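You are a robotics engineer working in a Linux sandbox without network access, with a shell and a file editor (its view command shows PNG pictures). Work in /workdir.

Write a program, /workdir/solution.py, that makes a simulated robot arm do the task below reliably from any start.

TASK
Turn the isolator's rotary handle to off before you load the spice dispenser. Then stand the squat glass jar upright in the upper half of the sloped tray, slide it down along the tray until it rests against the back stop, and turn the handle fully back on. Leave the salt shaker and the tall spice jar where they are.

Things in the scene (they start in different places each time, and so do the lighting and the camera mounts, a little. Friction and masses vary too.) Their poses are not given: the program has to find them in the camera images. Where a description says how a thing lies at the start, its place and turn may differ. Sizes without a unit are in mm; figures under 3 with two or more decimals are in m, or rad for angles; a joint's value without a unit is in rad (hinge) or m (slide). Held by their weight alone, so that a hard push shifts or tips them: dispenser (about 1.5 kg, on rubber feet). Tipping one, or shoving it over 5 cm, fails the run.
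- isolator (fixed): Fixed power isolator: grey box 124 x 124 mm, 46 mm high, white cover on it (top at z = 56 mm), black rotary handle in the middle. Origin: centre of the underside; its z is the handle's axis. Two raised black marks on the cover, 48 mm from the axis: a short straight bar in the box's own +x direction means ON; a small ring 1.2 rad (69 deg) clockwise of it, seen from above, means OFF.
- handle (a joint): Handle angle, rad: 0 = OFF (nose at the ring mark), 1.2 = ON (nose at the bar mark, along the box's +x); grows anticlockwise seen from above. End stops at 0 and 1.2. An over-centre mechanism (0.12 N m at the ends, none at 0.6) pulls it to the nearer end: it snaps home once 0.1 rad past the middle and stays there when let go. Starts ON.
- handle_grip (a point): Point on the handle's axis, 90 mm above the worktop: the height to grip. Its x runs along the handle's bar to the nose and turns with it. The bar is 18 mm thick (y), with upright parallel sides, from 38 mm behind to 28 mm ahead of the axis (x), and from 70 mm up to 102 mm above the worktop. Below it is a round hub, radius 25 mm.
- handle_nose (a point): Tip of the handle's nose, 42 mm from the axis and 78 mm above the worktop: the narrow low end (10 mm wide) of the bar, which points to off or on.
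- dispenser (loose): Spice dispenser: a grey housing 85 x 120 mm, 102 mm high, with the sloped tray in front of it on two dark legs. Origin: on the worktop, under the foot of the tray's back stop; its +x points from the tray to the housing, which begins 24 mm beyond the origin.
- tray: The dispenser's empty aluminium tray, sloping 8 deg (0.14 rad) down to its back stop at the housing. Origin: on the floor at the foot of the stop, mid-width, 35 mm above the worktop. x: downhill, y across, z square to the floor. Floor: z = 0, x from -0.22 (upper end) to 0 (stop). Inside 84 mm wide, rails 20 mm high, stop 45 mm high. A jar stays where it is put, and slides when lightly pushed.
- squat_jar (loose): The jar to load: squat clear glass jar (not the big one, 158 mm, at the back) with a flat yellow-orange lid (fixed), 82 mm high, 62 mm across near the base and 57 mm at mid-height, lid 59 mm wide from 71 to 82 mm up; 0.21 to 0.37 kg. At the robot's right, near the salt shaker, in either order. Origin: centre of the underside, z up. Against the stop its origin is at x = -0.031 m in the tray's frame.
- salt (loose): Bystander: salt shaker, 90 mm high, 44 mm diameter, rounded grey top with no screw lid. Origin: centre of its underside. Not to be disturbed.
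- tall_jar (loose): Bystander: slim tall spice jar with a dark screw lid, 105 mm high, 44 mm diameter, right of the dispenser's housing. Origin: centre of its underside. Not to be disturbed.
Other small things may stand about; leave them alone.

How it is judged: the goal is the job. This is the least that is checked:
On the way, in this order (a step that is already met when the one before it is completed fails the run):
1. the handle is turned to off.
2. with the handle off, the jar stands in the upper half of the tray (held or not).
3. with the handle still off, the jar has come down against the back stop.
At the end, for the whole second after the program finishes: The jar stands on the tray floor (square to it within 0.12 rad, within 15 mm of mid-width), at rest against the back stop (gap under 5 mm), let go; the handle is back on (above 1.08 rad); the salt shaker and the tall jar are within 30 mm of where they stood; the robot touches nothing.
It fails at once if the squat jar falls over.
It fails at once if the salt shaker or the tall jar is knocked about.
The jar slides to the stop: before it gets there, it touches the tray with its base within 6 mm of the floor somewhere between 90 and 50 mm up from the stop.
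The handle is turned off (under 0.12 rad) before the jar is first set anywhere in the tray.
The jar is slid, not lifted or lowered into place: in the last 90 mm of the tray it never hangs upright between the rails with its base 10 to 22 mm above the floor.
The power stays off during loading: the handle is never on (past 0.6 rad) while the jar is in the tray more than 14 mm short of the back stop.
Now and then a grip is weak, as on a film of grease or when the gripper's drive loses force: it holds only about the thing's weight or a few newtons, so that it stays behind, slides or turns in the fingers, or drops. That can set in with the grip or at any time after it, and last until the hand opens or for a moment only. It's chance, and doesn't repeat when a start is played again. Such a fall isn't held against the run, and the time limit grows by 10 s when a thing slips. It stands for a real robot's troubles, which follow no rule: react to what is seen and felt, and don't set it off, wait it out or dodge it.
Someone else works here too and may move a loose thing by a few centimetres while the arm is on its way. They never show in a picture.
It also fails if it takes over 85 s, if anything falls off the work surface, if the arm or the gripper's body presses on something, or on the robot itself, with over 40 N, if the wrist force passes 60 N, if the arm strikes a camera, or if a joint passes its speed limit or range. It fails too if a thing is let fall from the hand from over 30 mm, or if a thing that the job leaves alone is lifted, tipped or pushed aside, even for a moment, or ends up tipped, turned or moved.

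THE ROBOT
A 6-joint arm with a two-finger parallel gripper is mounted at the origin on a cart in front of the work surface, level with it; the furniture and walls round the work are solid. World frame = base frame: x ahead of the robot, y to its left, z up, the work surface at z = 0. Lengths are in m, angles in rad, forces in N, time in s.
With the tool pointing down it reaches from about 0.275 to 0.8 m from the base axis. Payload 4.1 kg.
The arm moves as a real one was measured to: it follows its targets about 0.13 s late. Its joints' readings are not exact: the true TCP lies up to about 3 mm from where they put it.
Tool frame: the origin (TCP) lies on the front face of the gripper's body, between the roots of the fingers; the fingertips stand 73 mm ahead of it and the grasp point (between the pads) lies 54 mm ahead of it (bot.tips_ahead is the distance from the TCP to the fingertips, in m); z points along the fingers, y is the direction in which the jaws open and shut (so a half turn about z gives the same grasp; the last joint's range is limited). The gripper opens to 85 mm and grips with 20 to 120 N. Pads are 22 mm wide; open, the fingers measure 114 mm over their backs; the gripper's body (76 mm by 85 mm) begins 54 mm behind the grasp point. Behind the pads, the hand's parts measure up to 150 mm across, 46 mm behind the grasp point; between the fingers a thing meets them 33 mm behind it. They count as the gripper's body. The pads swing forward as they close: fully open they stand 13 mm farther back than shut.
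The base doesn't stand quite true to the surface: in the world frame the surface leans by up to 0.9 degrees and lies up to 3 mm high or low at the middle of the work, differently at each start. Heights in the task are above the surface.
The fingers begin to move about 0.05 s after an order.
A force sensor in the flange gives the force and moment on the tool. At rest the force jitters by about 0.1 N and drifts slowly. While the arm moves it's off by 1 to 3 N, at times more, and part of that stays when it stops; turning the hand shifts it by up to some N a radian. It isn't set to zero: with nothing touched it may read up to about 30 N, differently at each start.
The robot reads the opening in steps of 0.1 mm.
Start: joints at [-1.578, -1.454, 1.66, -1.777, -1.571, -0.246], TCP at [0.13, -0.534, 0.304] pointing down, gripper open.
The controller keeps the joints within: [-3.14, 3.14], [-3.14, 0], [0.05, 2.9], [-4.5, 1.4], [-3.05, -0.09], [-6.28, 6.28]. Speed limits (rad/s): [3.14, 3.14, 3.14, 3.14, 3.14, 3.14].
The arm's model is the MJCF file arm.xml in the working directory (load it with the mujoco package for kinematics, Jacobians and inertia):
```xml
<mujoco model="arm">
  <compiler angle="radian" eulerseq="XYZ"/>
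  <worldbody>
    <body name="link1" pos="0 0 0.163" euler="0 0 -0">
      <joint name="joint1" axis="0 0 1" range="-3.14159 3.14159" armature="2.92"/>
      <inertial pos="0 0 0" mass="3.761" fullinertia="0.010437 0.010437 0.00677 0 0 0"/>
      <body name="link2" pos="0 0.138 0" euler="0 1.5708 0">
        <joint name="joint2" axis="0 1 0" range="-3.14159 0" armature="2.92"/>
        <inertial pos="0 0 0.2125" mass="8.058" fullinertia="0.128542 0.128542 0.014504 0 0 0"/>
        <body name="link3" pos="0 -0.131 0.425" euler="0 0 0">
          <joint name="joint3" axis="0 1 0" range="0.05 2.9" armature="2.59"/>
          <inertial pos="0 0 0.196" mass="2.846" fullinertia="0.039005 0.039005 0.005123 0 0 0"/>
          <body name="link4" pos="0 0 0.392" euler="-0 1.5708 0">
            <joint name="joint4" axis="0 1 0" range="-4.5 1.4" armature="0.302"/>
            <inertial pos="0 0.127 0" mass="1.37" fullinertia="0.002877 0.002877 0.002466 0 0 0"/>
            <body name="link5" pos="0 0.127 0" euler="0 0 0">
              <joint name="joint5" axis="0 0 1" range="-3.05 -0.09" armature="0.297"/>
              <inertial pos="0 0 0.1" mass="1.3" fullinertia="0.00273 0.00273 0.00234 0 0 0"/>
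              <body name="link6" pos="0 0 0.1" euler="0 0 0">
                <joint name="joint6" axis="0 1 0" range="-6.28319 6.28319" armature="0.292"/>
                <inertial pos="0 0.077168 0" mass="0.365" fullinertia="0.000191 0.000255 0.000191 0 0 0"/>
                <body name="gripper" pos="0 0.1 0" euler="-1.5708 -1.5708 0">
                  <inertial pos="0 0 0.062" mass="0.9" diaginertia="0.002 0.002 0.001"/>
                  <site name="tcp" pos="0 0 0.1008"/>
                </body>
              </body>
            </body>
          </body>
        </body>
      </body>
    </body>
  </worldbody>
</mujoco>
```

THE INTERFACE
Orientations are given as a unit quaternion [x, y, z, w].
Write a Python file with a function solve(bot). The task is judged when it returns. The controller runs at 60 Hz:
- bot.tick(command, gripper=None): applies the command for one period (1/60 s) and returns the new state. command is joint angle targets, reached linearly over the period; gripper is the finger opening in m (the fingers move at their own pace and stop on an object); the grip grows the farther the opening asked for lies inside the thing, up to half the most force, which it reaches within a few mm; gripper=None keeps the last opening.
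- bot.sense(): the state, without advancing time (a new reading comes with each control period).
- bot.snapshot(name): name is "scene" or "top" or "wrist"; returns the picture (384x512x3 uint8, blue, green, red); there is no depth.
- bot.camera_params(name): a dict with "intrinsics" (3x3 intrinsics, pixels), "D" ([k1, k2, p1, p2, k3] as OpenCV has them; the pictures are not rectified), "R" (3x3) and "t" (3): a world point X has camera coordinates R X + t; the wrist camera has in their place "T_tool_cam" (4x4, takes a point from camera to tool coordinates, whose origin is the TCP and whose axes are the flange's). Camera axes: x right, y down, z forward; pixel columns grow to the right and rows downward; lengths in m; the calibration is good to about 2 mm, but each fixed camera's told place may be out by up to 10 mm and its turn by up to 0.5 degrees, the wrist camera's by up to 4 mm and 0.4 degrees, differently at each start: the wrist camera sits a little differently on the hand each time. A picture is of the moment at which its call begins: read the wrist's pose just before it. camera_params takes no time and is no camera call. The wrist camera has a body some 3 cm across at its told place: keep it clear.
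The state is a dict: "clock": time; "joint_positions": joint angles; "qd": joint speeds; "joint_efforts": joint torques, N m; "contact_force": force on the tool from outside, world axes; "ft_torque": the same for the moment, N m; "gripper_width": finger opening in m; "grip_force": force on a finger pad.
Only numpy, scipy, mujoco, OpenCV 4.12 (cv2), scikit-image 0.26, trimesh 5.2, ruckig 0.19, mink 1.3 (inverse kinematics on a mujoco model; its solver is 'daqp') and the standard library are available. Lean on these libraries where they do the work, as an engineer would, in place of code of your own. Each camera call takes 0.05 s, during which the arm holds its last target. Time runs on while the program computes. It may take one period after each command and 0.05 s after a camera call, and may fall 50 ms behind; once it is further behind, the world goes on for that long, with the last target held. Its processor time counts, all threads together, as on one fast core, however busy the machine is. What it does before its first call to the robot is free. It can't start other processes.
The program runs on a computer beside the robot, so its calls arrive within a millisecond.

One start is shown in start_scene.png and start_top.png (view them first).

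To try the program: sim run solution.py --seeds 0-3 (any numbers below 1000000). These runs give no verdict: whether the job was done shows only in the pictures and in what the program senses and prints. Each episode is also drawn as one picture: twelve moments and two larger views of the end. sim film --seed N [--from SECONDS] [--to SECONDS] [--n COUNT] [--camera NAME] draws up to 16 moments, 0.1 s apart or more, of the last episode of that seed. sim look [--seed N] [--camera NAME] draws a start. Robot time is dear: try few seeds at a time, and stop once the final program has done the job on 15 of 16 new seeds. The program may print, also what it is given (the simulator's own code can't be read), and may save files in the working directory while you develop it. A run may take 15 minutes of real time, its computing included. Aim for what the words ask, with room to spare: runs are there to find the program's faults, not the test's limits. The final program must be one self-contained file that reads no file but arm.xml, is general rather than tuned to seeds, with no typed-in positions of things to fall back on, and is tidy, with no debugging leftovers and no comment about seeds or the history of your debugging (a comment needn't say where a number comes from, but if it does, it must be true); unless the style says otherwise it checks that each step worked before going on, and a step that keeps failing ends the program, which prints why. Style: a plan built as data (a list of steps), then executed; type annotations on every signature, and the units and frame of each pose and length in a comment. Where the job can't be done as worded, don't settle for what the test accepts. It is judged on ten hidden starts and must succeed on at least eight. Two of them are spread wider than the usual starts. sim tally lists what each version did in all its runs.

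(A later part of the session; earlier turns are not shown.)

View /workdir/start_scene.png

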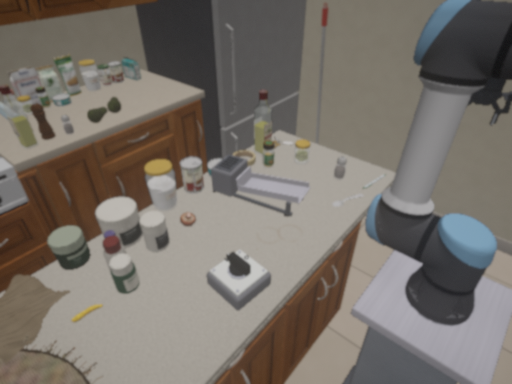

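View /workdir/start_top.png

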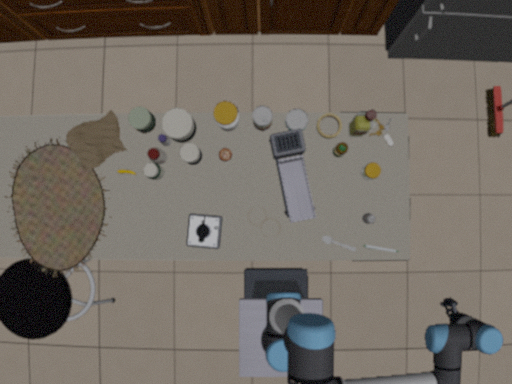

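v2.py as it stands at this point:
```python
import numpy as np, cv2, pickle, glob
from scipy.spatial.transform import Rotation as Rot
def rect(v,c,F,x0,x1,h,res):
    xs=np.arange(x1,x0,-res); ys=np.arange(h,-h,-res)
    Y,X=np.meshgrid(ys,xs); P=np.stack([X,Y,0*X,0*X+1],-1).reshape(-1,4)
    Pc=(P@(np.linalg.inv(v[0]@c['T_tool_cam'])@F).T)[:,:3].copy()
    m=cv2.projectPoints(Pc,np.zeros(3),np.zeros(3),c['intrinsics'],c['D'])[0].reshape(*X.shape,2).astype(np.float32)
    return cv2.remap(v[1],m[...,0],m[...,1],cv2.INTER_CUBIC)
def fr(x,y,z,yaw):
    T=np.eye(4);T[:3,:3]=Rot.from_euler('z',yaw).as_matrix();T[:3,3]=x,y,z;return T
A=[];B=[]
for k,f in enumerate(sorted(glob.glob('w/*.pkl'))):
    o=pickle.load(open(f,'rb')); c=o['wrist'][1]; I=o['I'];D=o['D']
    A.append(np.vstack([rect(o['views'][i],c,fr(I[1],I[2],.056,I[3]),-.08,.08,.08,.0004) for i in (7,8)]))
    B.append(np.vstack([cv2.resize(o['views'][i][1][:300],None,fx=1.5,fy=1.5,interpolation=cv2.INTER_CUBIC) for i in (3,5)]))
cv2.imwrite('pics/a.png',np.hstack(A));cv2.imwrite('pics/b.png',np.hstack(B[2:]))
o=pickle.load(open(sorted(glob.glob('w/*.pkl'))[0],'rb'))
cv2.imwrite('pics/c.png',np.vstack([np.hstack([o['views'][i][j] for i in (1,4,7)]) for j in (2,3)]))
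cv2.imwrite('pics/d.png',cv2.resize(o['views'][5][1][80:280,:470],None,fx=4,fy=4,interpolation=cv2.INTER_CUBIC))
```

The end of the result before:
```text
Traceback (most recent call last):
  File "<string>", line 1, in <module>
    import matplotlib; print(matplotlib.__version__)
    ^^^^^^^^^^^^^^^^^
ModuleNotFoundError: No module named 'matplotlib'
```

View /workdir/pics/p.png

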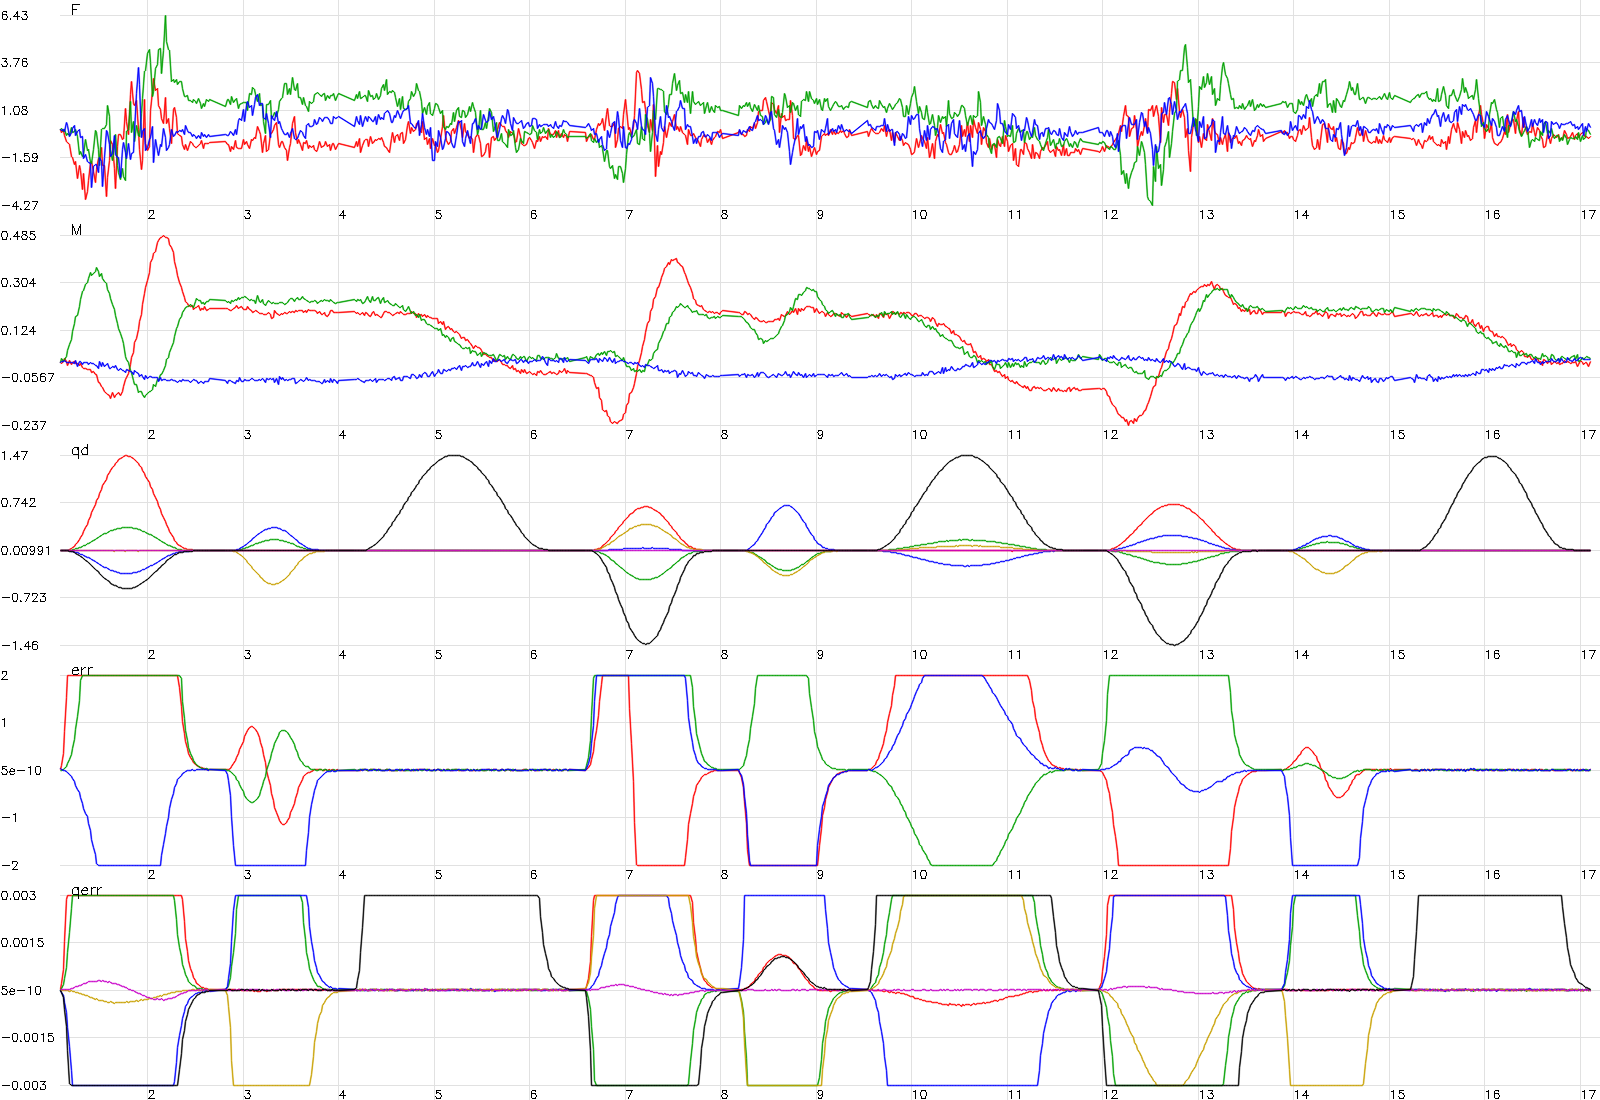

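```bash
cd /workdir; mkdir -p src; cat > src/a_vision.py <<'E'
"""Switch the isolator off, slide the squat jar down the dispenser's tray, switch back on.

Units are m, rad, N and s throughout; image lengths are in pixels (px). A pose is a 4x4 matrix
that takes points from a thing's own frame to the frame named in its comment. The frames are:
  world     the robot's base: x ahead, y left, z up
  tool      origin at the TCP, z along the fingers, y along the jaws' travel
  hand      origin at the grasp point, x towards the wrist camera, z back up the fingers
  isolator, dispenser, tray, jar    as in the task's description
"""
from __future__ import annotations

from collections import deque
from dataclasses import dataclass, field, replace
from functools import partial
from typing import Any, Callable, Iterator, Sequence

import cv2
import mink
import mujoco
import numpy as np
import ruckig
from scipy.ndimage import map_coordinates
from scipy.optimize import least_squares
from scipy.spatial.transform import Rotation

Array = np.ndarray
cv2.setNumThreads(1)


class StepFailed(Exception):
    """A step's check did not pass; the message says why."""


def require(condition: bool, why: str) -> None:
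    if not condition:
        raise StepFailed(why)


# ---------------------------------------------------------------- geometry

def pose(x: float = 0.0, y: float = 0.0, z: float = 0.0,
         yaw: float = 0.0, pitch: float = 0.0, roll: float = 0.0) -> Array:
    """Pose from a position (m) and turns about z, then y, then x (rad), in the parent frame."""
    result = np.eye(4)
    result[:3, :3] = Rotation.from_euler("ZYX", [yaw, pitch, roll]).as_matrix()
    result[:3, 3] = x, y, z
    return result


def transform(frame: Array, points: Array) -> Array:
    """Points (m) of a frame, in that frame's parent."""
    return points @ frame[:3, :3].T + frame[:3, 3]


def yaw_of(frame: Array) -> float:
    """Heading (rad) of a frame's x axis in its parent."""
    return float(np.arctan2(frame[1, 0], frame[0, 0]))


def wrap(angle: float) -> float:
    """The same angle (rad) within -pi..pi."""
    return (angle + np.pi) % (2 * np.pi) - np.pi


def circle(radius: float, z: float, count: int = 24) -> Array:
    """Points (m) of a level circle about a frame's z axis."""
    angles = np.linspace(0, 2 * np.pi, count, endpoint=False)
    return np.c_[radius * np.cos(angles), radius * np.sin(angles), np.full(count, z)]


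# ---------------------------------------------------------------- the things

HANDLE_OFF, HANDLE_ON = 0.0, 1.2        # rad, handle angle
COVER_Z = 0.057                         # m, isolator frame: the marks and screws on the cover
RING_XY = 0.048 * np.array([np.cos(HANDLE_ON), -np.sin(HANDLE_ON)])  # m, isolator frame: OFF mark
SCREW_XY = 0.045                        # m, isolator frame: the cover's screws, from either axis
TRAY_IN_DISPENSER = pose(z=0.035, pitch=0.14)  # tray in the dispenser frame
TRAY_LENGTH = 0.22                      # m, tray frame: the floor reaches from -this to 0 in x
TRAY_HALF_WIDTH = 0.042                 # m, tray frame: the rails' inner faces in y
RAIL_Z, STOP_Z = 0.020, 0.045           # m, tray frame: tops of the rails and of the stop
HOUSING_Z = 0.102                       # m, dispenser frame: top of the housing
JAR_RADIUS, LID_RADIUS = 0.031, 0.0295  # m, jar frame
LID_BOTTOM, JAR_HEIGHT = 0.071, 0.082   # m, jar frame: z of the lid's two rims
HAND_IN_TOOL = pose(z=0.054, roll=np.pi)  # hand in the tool frame


@dataclass(frozen=True)
class Edges:
    """Samples of a thing's visible edges, one per row, in the thing's frame."""
    points: Array   # m
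    along: Array    # unit direction of the edge
    bright: Array   # unit direction across the edge, to its brighter side
    facing: Array   # unit normal of a face that must be in sight for the edge to show

    def __add__(self, other: Edges) -> Edges:
        return Edges(*map(np.vstack, zip(vars(self).values(), vars(other).values())))

    def __getitem__(self, rows: Array) -> Edges:
        return Edges(*(column[rows] for column in vars(self).values()))

    def placed(self, frame: Array) -> Edges:
        """The same edges in the parent of `frame`."""
        directions = (d @ frame[:3, :3].T for d in (self.along, self.bright, self.facing))
        return Edges(transform(frame, self.points), *directions)


def straight_edge(start: Sequence[float], end: Sequence[float], count: int,
                  bright: Sequence[float], facing: Sequence[float] = (0, 0, 1)) -> Edges:
    """An edge from `start` to `end` (m, the thing's frame)."""
    along = np.subtract(end, start) / np.linalg.norm(np.subtract(end, start))
    directions = (np.tile(np.array(d, float), (count, 1)) for d in (along, bright, facing))
    return Edges(np.linspace(start, end, count), *directions)


def round_edge(centre: Sequence[float], radius: float, dark_inside: bool) -> Edges:
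    """A circle on the isolator's cover; `centre` (x, y) and `radius` in m, isolator frame."""
    out = circle(1.0, 0.0, 12)
    up = np.tile([0.0, 0.0, 1.0], (len(out), 1))
    return Edges(radius * out + [*centre, COVER_Z], np.cross(up, out), out if dark_inside else -out, up)


def isolator_edges() -> Edges:
    """The OFF ring and the four screws (m, isolator frame; sizes measured in wrist pictures)."""
    edges = round_edge(RING_XY, 0.0061, True) + round_edge(RING_XY, 0.0034, False)
    for x in (-SCREW_XY, SCREW_XY):
        for y in (-SCREW_XY, SCREW_XY):
            edges += round_edge((x, y), 0.0041, True)
    return edges


def tray_edges() -> Edges:
    """The shaded inner faces of the stop and the rails, and the housing's slots (m, tray frame)."""
    edges = straight_edge((0, -0.036, 0), (0, 0.036, 0), 14, (-1, 0, 0), (-1, 0, 0))
    edges += straight_edge((0, -0.04, STOP_Z), (0, 0.04, STOP_Z), 14, (1, 0, 0), (-1, 0, 0))
    for side in (-1, 1):
        y, inward, outward = side * TRAY_HALF_WIDTH, (0, -side, 0), (0, side, 0)
        edges += straight_edge((-0.212, y, 0), (-0.008, y, 0), 26, inward, inward)
        edges += straight_edge((-0.212, y, RAIL_Z), (-0.008, y, RAIL_Z), 26, outward, inward)
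    return edges


ISOLATOR_EDGES = isolator_edges()
TRAY_EDGES = tray_edges()


# ---------------------------------------------------------------- pictures

@dataclass(frozen=True)
class View:
    """An undistorted picture and where it was taken from."""
    image: Array        # blue, green, red
    intrinsics: Array   # px
    camera: Array       # camera in the world frame
    blockers: Array = field(default_factory=lambda: np.zeros((0, 4)))  # spheres x, y, z, r (m, world)

    def grey(self, blur: float) -> Array:
        """Log brightness, so that contrast does not depend on the light; `blur` in px."""
        grey = cv2.cvtColor(self.image, cv2.COLOR_BGR2GRAY).astype(np.float32)
        return np.log(cv2.GaussianBlur(grey, (0, 0), blur) + 40)

    def project(self, points: Array) -> Array:
        """Pixels (column, row) of points (m, world)."""
        rays = (points - self.camera[:3, 3]) @ (self.camera[:3, :3] @ self.intrinsics.T)
        return rays[..., :2] / rays[..., 2:]

    def on_plane(self, pixels: Array, frame: Array, z: float) -> Array:
        """Where pixels' rays meet the plane at height `z` of `frame` (m, in `frame`)."""
        camera = np.linalg.inv(frame) @ self.camera
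        rays = np.c_[pixels, np.ones(len(pixels))] @ (camera[:3, :3] @ np.linalg.inv(self.intrinsics)).T
        return camera[:3, 3] + rays * (z - camera[2, 3]) / rays[:, 2:]

    def sees(self, points: Array) -> Array:
        """Which points (m, world) lie inside the picture and behind no blocker."""
        pixels = self.project(points)
        seen = np.all((pixels > 4) & (pixels < np.array(self.image.shape[1::-1]) - 5), axis=1)
        rays = points - self.camera[:3, 3]
        rays /= np.linalg.norm(rays, axis=1, keepdims=True)
        for *centre, radius in self.blockers:
            seen &= np.linalg.norm(np.cross(rays, centre - self.camera[:3, 3]), axis=1) > radius
        return seen

    def edges_in_sight(self, edges: Edges) -> tuple[Array, Array]:
        """Rows of `edges` (world) that show, and their unit normals in the picture, dark to bright."""
        to_camera = self.camera[:3, 3] - edges.points
        facing = np.sum(edges.facing * to_camera, axis=1) / np.linalg.norm(to_camera, axis=1)
        rows = np.flatnonzero(self.sees(edges.points) & (facing > 0.06))
        shown = edges[rows]
        pixels = self.project(shown.points)
        normals = (self.project(shown.points + 1e-3 * shown.along) - pixels)[:, ::-1] * [1, -1]
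        bright = self.project(shown.points + 1e-3 * shown.bright) - pixels
        normals *= np.sum(normals * bright, axis=1, keepdims=True)
        return rows, normals / np.linalg.norm(normals, axis=1, keepdims=True)


# The map is a picture of a level plane, seen from above, with rows along world x, columns along y.
MAP_CELL = 0.003                        # m per px
MAP_ORIGIN = np.array([0.20, -0.66])    # m, world x and y of its first pixel
MAP_SIZE = (440, 220)                   # px, columns and rows: the worktop within the arm's reach


def map_to_world(row_column: Array) -> Array:
    """World x and y (m) of map pixels."""
    return MAP_ORIGIN + MAP_CELL * np.asarray(row_column)


def make_map(view: View, z: float) -> Array:
    """The picture redrawn on the plane at world height `z` (m)."""
    to_world = np.array([[0, MAP_CELL, MAP_ORIGIN[0]], [MAP_CELL, 0, MAP_ORIGIN[1]], [0, 0, z], [0, 0, 1]])
    homography = view.intrinsics @ np.linalg.inv(view.camera)[:3] @ to_world
    return cv2.warpPerspective(view.image, homography, MAP_SIZE, borderMode=cv2.BORDER_REPLICATE,
                               flags=cv2.INTER_LINEAR | cv2.WARP_INVERSE_MAP)


# ---------------------------------------------------------------- rough poses, from the top camera

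def strip(x: Array, y: Array, start: float, end: float, half_width: float) -> Array:
    """Which points (m) lie in a rectangle along the x axis of their frame."""
    return (x > start) & (x < end) & (np.abs(y) < half_width)


def isolator_pattern(x: Array, y: Array) -> Array:
    """Brightness against the worktop at x, y (m, isolator frame), with the handle on."""
    handle = (np.hypot(x, y) < 0.025) | strip(x, y, -0.038, 0.028, 0.009) | strip(x, y, 0, 0.042, 0.005)
    marks = (np.hypot(x - RING_XY[0], y - RING_XY[1]) < 0.006) | strip(x, y, 0.042, 0.055, 0.002)
    cover, box = strip(x, y, -0.054, 0.054, 0.054), strip(x, y, -0.062, 0.062, 0.062)
    return np.select([handle, marks, cover, box], [-1.5, -0.5, 0.6, -0.5])


def dispenser_pattern(x: Array, y: Array) -> Array:
    """Brightness against the worktop at x, y (m, dispenser frame)."""
    panel, housing = strip(x, y, 0.037, 0.096, 0.046), strip(x, y, 0.024, 0.109, 0.06)
    floor = strip(x, y, -TRAY_LENGTH, 0.02, TRAY_HALF_WIDTH)
    rails = strip(x, y, -TRAY_LENGTH, 0.02, 0.05)
    return np.select([panel, housing, floor, rails], [-1.0, -0.5, 0.3, -0.3])


def match_pattern(view: View, pattern: Callable[[Array, Array], Array],
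                  reach: float, z: float) -> tuple[Array, float]:
    """Best pose (world) and correlation of a pattern of radius `reach` (m) lying at height `z` (m)."""
    half = int(reach / MAP_CELL)
    fine = (np.arange(3 * (2 * half + 1)) - 3 * half - 1) * MAP_CELL / 3
    template = pattern(*np.meshgrid(fine, fine, indexing="ij")).astype(np.float32)
    template = cv2.resize(template, (2 * half + 1,) * 2, interpolation=cv2.INTER_AREA)
    grey = cv2.cvtColor(make_map(view, z), cv2.COLOR_BGR2GRAY).astype(np.float32)
    grey = np.pad(grey - cv2.medianBlur(grey.astype(np.uint8), 81), half)
    best, best_score = np.eye(4), -1.0
    for yaw in np.linspace(-np.pi, np.pi, 60, endpoint=False):
        turn = cv2.getRotationMatrix2D((half, half), np.degrees(yaw), 1)
        turned = cv2.warpAffine(template, turn, template.shape)
        area = (cv2.dilate((turned != 0).astype(np.uint8), np.ones((9, 9))) > 0).astype(np.float32)
        energy = cv2.filter2D(grey ** 2, -1, area) * np.sum(turned ** 2)
        scores = (cv2.filter2D(grey, -1, turned) / np.sqrt(np.maximum(energy, 1e4)))[half:-half, half:-half]
        _, score, _, (column, row) = cv2.minMaxLoc(scores)
        if score > best_score:
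            best, best_score = pose(*map_to_world((row, column)), yaw=yaw), score
    return best, best_score


def lid_mask(image: Array) -> Array:
    """Pixels with the lid's yellow-orange."""
    hsv = cv2.cvtColor(cv2.GaussianBlur(image, (0, 0), 0.8), cv2.COLOR_BGR2HSV)
    return cv2.inRange(hsv, (14, 130, 60), (27, 255, 255))


def spot_lid(view: View) -> Array | None:
    """World x and y (m) of the yellow patch most like the squat jar's lid, if there is one."""
    contours, _ = cv2.findContours(lid_mask(make_map(view, JAR_HEIGHT)), cv2.RETR_EXTERNAL,
                                   cv2.CHAIN_APPROX_NONE)
    best, least_misfit = None, 0.45
    for contour in contours:
        (column, row), radius = cv2.minEnclosingCircle(contour)
        hollow = 1 - cv2.contourArea(contour) / (np.pi * radius ** 2)
        misfit = abs(radius * MAP_CELL / LID_RADIUS - 1) + hollow
        if misfit < least_misfit:
            best, least_misfit = map_to_world((row, column)), misfit
    return best


# ---------------------------------------------------------------- fine poses, from the wrist camera

def search_edges(view: View, edges: Edges, guess: Array, reach: float, swing: float) -> Array:
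    """The level shift (up to `reach`, m) and turn (up to `swing`, rad) of the pose `guess` (world)
    that lays `edges` best on the picture's."""
    slope_row, slope_column = np.gradient(view.grey(1.5))
    steps = np.arange(-reach, reach + 1e-6, 0.002)
    shifts = np.stack(np.meshgrid(steps, steps, [0.0]), -1).reshape(-1, 3)
    pivot = pose(*transform(guess, edges.points.mean(0)))
    best, best_score = guess, -np.inf
    for yaw in np.arange(-swing, swing + 1e-6, 0.02):
        turned = pivot @ pose(yaw=yaw) @ np.linalg.inv(pivot) @ guess
        placed = edges.placed(turned)
        rows, normals = view.edges_in_sight(placed)
        pixels = view.project(placed.points[rows] + shifts[:, None]).round().astype(int)
        at = np.ravel_multi_index((pixels[..., 1], pixels[..., 0]), slope_row.shape, mode="clip")
        slopes = slope_column.take(at) * normals[:, 0] + slope_row.take(at) * normals[:, 1]
        scores = np.clip(slopes, -0.01, 0.04).sum(axis=1)
        if scores.max() > best_score:
            best, best_score = pose(*shifts[scores.argmax()]) @ turned, scores.max()
    return best


def match_edges(view: View, edges: Edges, frame: Array, reach: float) -> tuple[Array, Array, Array, int]:
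    """Look up to `reach` (px) across each edge of a thing at `frame` (world). Returns the matched
    points (m, thing's frame), the pixels found, the edges' normals, and how many were in sight."""
    placed = edges.placed(frame)
    rows, normals = view.edges_in_sight(placed)
    offsets = np.arange(-reach - 0.5, reach + 0.6, 0.25)
    lines = view.project(placed.points[rows])[:, None] + offsets[:, None] * normals[:, None]
    profiles = map_coordinates(np.exp(view.grey(0.6)), [lines[..., 1], lines[..., 0]], order=1, mode="nearest")
    slopes = (profiles[:, 4:] - profiles[:, :-4]) / profiles.mean(axis=1, keepdims=True)
    peaks = slopes.argmax(axis=1)
    found = (slopes.max(axis=1) > 0.02) & (peaks > 0) & (peaks < slopes.shape[1] - 1)
    pixels = lines[np.arange(len(rows)), peaks + 2]
    return edges.points[rows][found], pixels[found], normals[found], len(rows)


def fit_edges(views: Sequence[View], edges: Edges, guesses: Sequence[Array],
              calibrate: bool = False) -> tuple[Array, Array, float]:
    """Fit one pose (world) to all views, starting from a guess (world) for each. Returns it, a
    correction of the camera's mount (camera frame; none unless `calibrate`), and the share of the
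    edges in sight that the fit explains."""
    spread = np.array([0.02, 0.02, 0.004, 0.1, 0.006, 0.006]        # m and rad: the thing's pose
                      + [0.003] * 3 * calibrate + [0.004] * 3 * calibrate)  # m and rad: the mount

    def unpack(scaled: Array) -> tuple[Array, Array]:
        return guesses[-1] @ pose(*(scaled * spread)[:6]), pose(*(scaled * spread)[6:])

    def remounted(scaled: Array) -> list[View]:
        return [replace(view, camera=view.camera @ unpack(scaled)[1]) for view in views]

    def misses(scaled: Array) -> Array:
        frame = unpack(scaled)[0]
        return np.concatenate([np.sum((view.project(transform(frame, points)) - pixels) * normals, axis=1)
                               for view, (points, pixels, normals, _) in zip(remounted(scaled), matches)])

    def cost(scaled: Array) -> Array:
        return np.r_[np.arctan(misses(scaled)), scaled]

    scaled = np.zeros(len(spread))
    matches = [match_edges(view, edges, guess, 3.5) for view, guess in zip(views, guesses)]
    scaled = least_squares(lambda s: np.r_[misses(s), s], scaled, loss="soft_l1", max_nfev=12).x
    for reach in (3.0, 2.0):
        matches = [match_edges(view, edges, unpack(scaled)[0], reach) for view in remounted(scaled)]
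        scaled = least_squares(cost, scaled, max_nfev=8).x
    in_sight = sum(match[3] for match in matches)
    return *unpack(scaled), float(np.sum(np.abs(misses(scaled)) < 1.0) / max(in_sight, 30))


def handle_angle(view: View, isolator: Array) -> float:
    """The handle angle (rad) whose outline best covers the dark pixels; `isolator` is in the world."""
    def block(start: float, end: float, half_width: float, top: float) -> Array:
        """Corners (m, handle frame) of a box that stands on the hub."""
        return np.array([(x, y, z) for x in (start, end) for y in (-half_width, half_width) for z in (0.07, top)])

    parts = (block(-0.038, 0.028, 0.009, 0.101), block(0.0, 0.042, 0.005, 0.08),
             np.vstack([circle(0.025, 0.06), circle(0.025, 0.07)]))
    grey = view.grey(0.8)
    hub, cover = (np.median(map_coordinates(grey, view.project(transform(isolator, ring)).T[::-1], order=1))
                  for ring in (circle(0.015, 0.07), circle(0.047, COVER_Z)))
    darkness = np.where(grey < hub + 0.3 * (cover - hub), 1, -1)
    angles = np.arange(HANDLE_OFF - 0.2, HANDLE_ON + 0.2, 0.02)
    scores = []
    for angle in angles:
        outline = np.zeros(grey.shape, np.uint8)
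        for part in parts:
            pixels = view.project(transform(isolator @ pose(yaw=angle - HANDLE_ON), part))
            cv2.fillConvexPoly(outline, cv2.convexHull((8 * pixels).astype(np.int32)), 1, shift=3)
        scores.append(darkness[outline > 0].sum())
    return float(angles[np.argmax(scores)])


def fit_lid(view: View, guess: Array, reach: float, sag: float = 0.003) -> Array | None:
    """Shift the jar's pose `guess` (world), by up to `reach` (m) and by about `sag` (m) along its
    axis, until the lid's outline fits the picture. None if no such lid shows."""
    value = cv2.erode(view.image.max(axis=2), np.ones((7, 7)), borderValue=0)
    contours, _ = cv2.findContours(lid_mask(view.image), cv2.RETR_EXTERNAL, cv2.CHAIN_APPROX_NONE)

    def misses(shift: Array, pixels: Array) -> Array:
        """How far (mm) each pixel's ray passes outside the lid."""
        top, bottom = (view.on_plane(pixels, guess, z + shift[2])[:, :2] - shift[:2]
                       for z in (JAR_HEIGHT - 0.001, LID_BOTTOM))
        run = bottom - top
        share = np.clip(-np.sum(top * run, axis=1) / np.sum(run * run, axis=1), 0, 1)
        return 1e3 * (np.linalg.norm(top + share[:, None] * run, axis=1) - LID_RADIUS)

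    for contour in sorted(contours, key=cv2.contourArea, reverse=True)[:3]:
        pixels = contour[::3, 0]
        pixels = pixels[value[pixels[:, 1], pixels[:, 0]] > 45]  # not against a finger or the border
        if len(pixels) < 25:
            continue
        start = np.r_[view.on_plane(contour[:, 0], guess, JAR_HEIGHT).mean(axis=0)[:2], 0.0]
        shift = least_squares(lambda s: np.r_[misses(s, pixels), s[2] / sag], start,
                              loss="cauchy", f_scale=0.7, x_scale=1e-3, max_nfev=30).x
        fitting = pixels[np.abs(misses(shift, pixels)) < 1.0]
        if len(fitting) > 0.65 * len(pixels) and np.linalg.norm(shift) < reach:
            width = np.ptp(view.on_plane(fitting, guess, JAR_HEIGHT + shift[2]), axis=0).max()
            if width > 1.5 * LID_RADIUS:
                return guess @ pose(*shift)
    return None
E
cat > t1.py <<'E'
import sys,pickle,glob,time; sys.path.insert(0,'src')
from a_vision import *
np.set_printoptions(precision=4,suppress=True,linewidth=160)
def fixed(o):
    im,c=o; T=np.eye(4);T[:3,:3]=c['R'];T[:3,3]=c['t']
    return View(cv2.undistort(im,c['intrinsics'],c['D']),c['intrinsics'],np.linalg.inv(T))
def wr(v,c,M=np.eye(4)):
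    B=np.array([(0,s*y,z,r) for s in(-1,1) for y,z,r in ((.05,.05,.018),(.055,.025,.028))]+[(0,0,-.01,.04)]);B[:,:3]=transform(v[0],B[:,:3])
    return View(cv2.undistort(v[1],c['intrinsics'],c['D']),c['intrinsics'],v[0]@c['T_tool_cam']@M,B)
P=lambda T:np.r_[T[:3,3],Rotation.from_matrix(T[:3,:3]).as_euler('ZYX')]
def rect(v,F,x0,x1,h,res):
    H=v.intrinsics@np.linalg.inv(v.camera)[:3]@F@np.array([[res,0,x0],[0,-res,h],[0,0,0],[0,0,1]])
    return cv2.warpPerspective(v.image,H,(int((x1-x0)/res),int(2*h/res)),flags=cv2.INTER_CUBIC|cv2.WARP_INVERSE_MAP)
if __name__=='__main__':
  for f in sorted(glob.glob('d/s*.pkl')):
    v=fixed(pickle.load(open(f,'rb'))['top']);t=time.time()
    I,a=match_pattern(v,isolator_pattern,.09,.06);D,b=match_pattern(v,dispenser_pattern,.24,.085)
    print(P(I)[[0,1,3]],round(a,2),P(D)[[0,1,3]],round(b,2),spot_lid(v),time.time()-t)
  R=[]
  for f in sorted(glob.glob('w/*.pkl')):
    o=pickle.load(open(f,'rb'));c=o['wrist'][1];v=fixed(o['top'])
    I,a=match_pattern(v,isolator_pattern,.09,.06);D,b=match_pattern(v,dispenser_pattern,.24,.085)
    V=[wr(o['views'][i],c) for i in (6,7,8)];t=time.time()
    G=[search_edges(x,ISOLATOR_EDGES,I,.03,.12) for x in V];t1=time.time()
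    I,M,s=fit_edges(V,ISOLATOR_EDGES,G,True);print('iso',P(I),P(M),s,t1-t,time.time()-t1)
    V=[wr(x,c,M) for x in o['views']]
    print([round(handle_angle(x,I),2) for x in V[6:]])
    for x in V[:3]: print(' lid',P(fit_lid(x,pose(*o['J']),.08)))
    for x in V[3:6]:
        t=time.time();g=search_edges(x,TRAY_EDGES,D@TRAY_IN_DISPENSER,.03,.12);T,_,s=fit_edges([x],TRAY_EDGES,[g]);print(' tray',P(T),s,time.time()-t)
    T,_,s=fit_edges(V[3:6],TRAY_EDGES,[search_edges(x,TRAY_EDGES,D@TRAY_IN_DISPENSER,.03,.12) for x in V[3:6]]);print(' all ',P(T),s)
    R.append(np.hstack([rect(V[5],T@np.linalg.inv(TRAY_IN_DISPENSER)@pose(z=.103),0,.12,.06,.00025),rect(V[3],T@np.linalg.inv(TRAY_IN_DISPENSER)@pose(z=.103),0,.12,.06,.00025),rect(V[3],T@pose(z=.045),-.04,.02,.06,.00025),rect(V[3],T@pose(z=.02),-.24,-.18,.06,.00025)]))
  cv2.imwrite('pics/a.png',np.vstack(R[:3]))
E
python t1.py
```

View /workdir/pics/a.png

```text
[0.482 0.417 0.   ] 0.85 [ 0.593  -0.006   0.2094] 0.86 [ 0.4565 -0.3825] 7.200035333633423
[0.491  0.378  0.1047] 0.88 [ 0.617  -0.021  -0.2094] 0.89 [ 0.518 -0.321] 7.091375827789307
[ 0.425   0.267  -0.1047] 0.92 [ 0.623  -0.012  -0.2094] 0.88 [ 0.5872 -0.2619] 7.09606671333313
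[ 0.404   0.33   -0.3142] 0.89 [0.533 0.003 0.   ] 0.9 [ 0.473  -0.2794] 7.138392925262451
[ 0.5     0.243  -0.2094] 0.92 [ 0.599   0.015  -0.2094] 0.9 [ 0.4565 -0.1863] 7.2039361000061035
[ 0.476  0.288 -0.733] 0.89 [ 0.623   0.102  -0.1047] 0.86 [ 0.5195 -0.1845] 7.112735986709595
[0.494  0.345  0.1047] 0.89 [ 0.542  -0.03   -0.1047] 0.88 [ 0.456  -0.2127] 7.319074630737305
[ 0.476   0.39   -0.1047] 0.87 [ 0.638   0.     -0.1047] 0.86 [ 0.4775 -0.1975] 7.335982322692871
iso [ 0.4149  0.2635 -0.0005 -0.1134  0.0003  0.0035] [-0.0011 -0.0032 -0.0013 -0.0005 -0.0025  0.0003] 0.9840425531914894 0.1473989486694336 0.14664959907531738
[1.16, 1.18, 1.2]
 lid [ 0.5771 -0.2649 -0.0138  0.      0.      0.    ]
 lid [ 0.5949 -0.2741 -0.0091  0.      0.      0.    ]
 lid [ 0.5964 -0.2734 -0.0091  0.      0.      0.    ]
 tray [ 0.6187 -0.0158  0.033  -0.2094  0.142   0.0044] 1.0 0.13488554954528809
 tray [ 0.6182 -0.0162  0.0331 -0.2093  0.1401  0.0026] 1.0 0.13635039329528809
 tray [ 0.6185 -0.0158  0.0325 -0.2121  0.1391  0.0023] 1.0 0.10540437698364258
 all  [ 0.6184 -0.016   0.0328 -0.2087  0.1451  0.0077] 0.975177304964539
iso [ 0.4859  0.4026 -0.0003 -0.0128  0.0049 -0.0004] [ 0.002  -0.0018 -0.0007 -0.0003 -0.0002  0.0016] 0.984375 0.15079736709594727 0.1454615592956543
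[1.18, 1.18, 1.2]
 lid [ 0.46   -0.3987 -0.0085  0.      0.      0.    ]
 lid [ 0.4615 -0.399  -0.002   0.      0.      0.    ]
 lid [ 0.4628 -0.3983 -0.0024  0.      0.      0.    ]
 tray [ 0.6021 -0.0219  0.0355  0.2237  0.1463  0.0035] 1.0 0.11869525909423828
 tray [ 0.6067 -0.021   0.0348  0.2234  0.1435  0.0016] 1.0 0.10646247863769531
 tray [ 0.6022 -0.0221  0.0339  0.22    0.1432  0.0009] 1.0 0.10074162483215332
 all  [ 0.6019 -0.0221  0.0344  0.2234  0.1493  0.004 ] 1.0
iso [ 0.4035  0.3396 -0.0022 -0.3481 -0.0028  0.0041] [-0.0006 -0.0001 -0.0013  0.0003  0.0006 -0.0003] 0.9831460674157303 0.22235345840454102 0.1622302532196045
[1.16, 1.16, 1.16]
 lid [ 0.4572 -0.2471 -0.012   0.      0.      0.    ]
 lid [ 0.459  -0.248  -0.0058  0.      0.      0.    ]
 lid [ 0.4598 -0.2471 -0.0061  0.      0.      0.    ]
 tray [0.5334 0.013  0.0345 0.0402 0.1374 0.0037] 1.0 0.09790682792663574
 tray [0.5335 0.0127 0.0338 0.0422 0.1398 0.0025] 1.0 0.11160874366760254
 tray [0.5344 0.0145 0.0305 0.0401 0.1359 0.0002] 0.9838709677419355 0.09980893135070801
 all  [0.5334 0.0128 0.0342 0.041  0.1351 0.0036] 1.0
iso [0.482  0.3744 0.0032 0.146  0.0005 0.0038] [-0.0022 -0.0028  0.001   0.0013  0.0028  0.0012] 0.9947368421052631 0.15686726570129395 0.157393217086792
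[1.16, 1.18, 1.12]
 lid [ 0.5137 -0.3214 -0.0111  0.      0.      0.    ]
 lid [ 0.5147 -0.3218 -0.0056  0.      0.      0.    ]
 lid [ 0.5162 -0.3209 -0.0054  0.      0.      0.    ]
 tray [ 0.6145 -0.0255  0.0362 -0.243   0.1442  0.0054] 1.0 0.1080770492553711
 tray [ 0.614  -0.0256  0.0358 -0.2421  0.1422  0.0054] 1.0 0.11868858337402344
 tray [ 0.6154 -0.025   0.0334 -0.2453  0.1396 -0.    ] 1.0 0.10078930854797363
 all  [ 0.6144 -0.0256  0.0355 -0.2419  0.1456  0.0069] 0.9965870307167235
```

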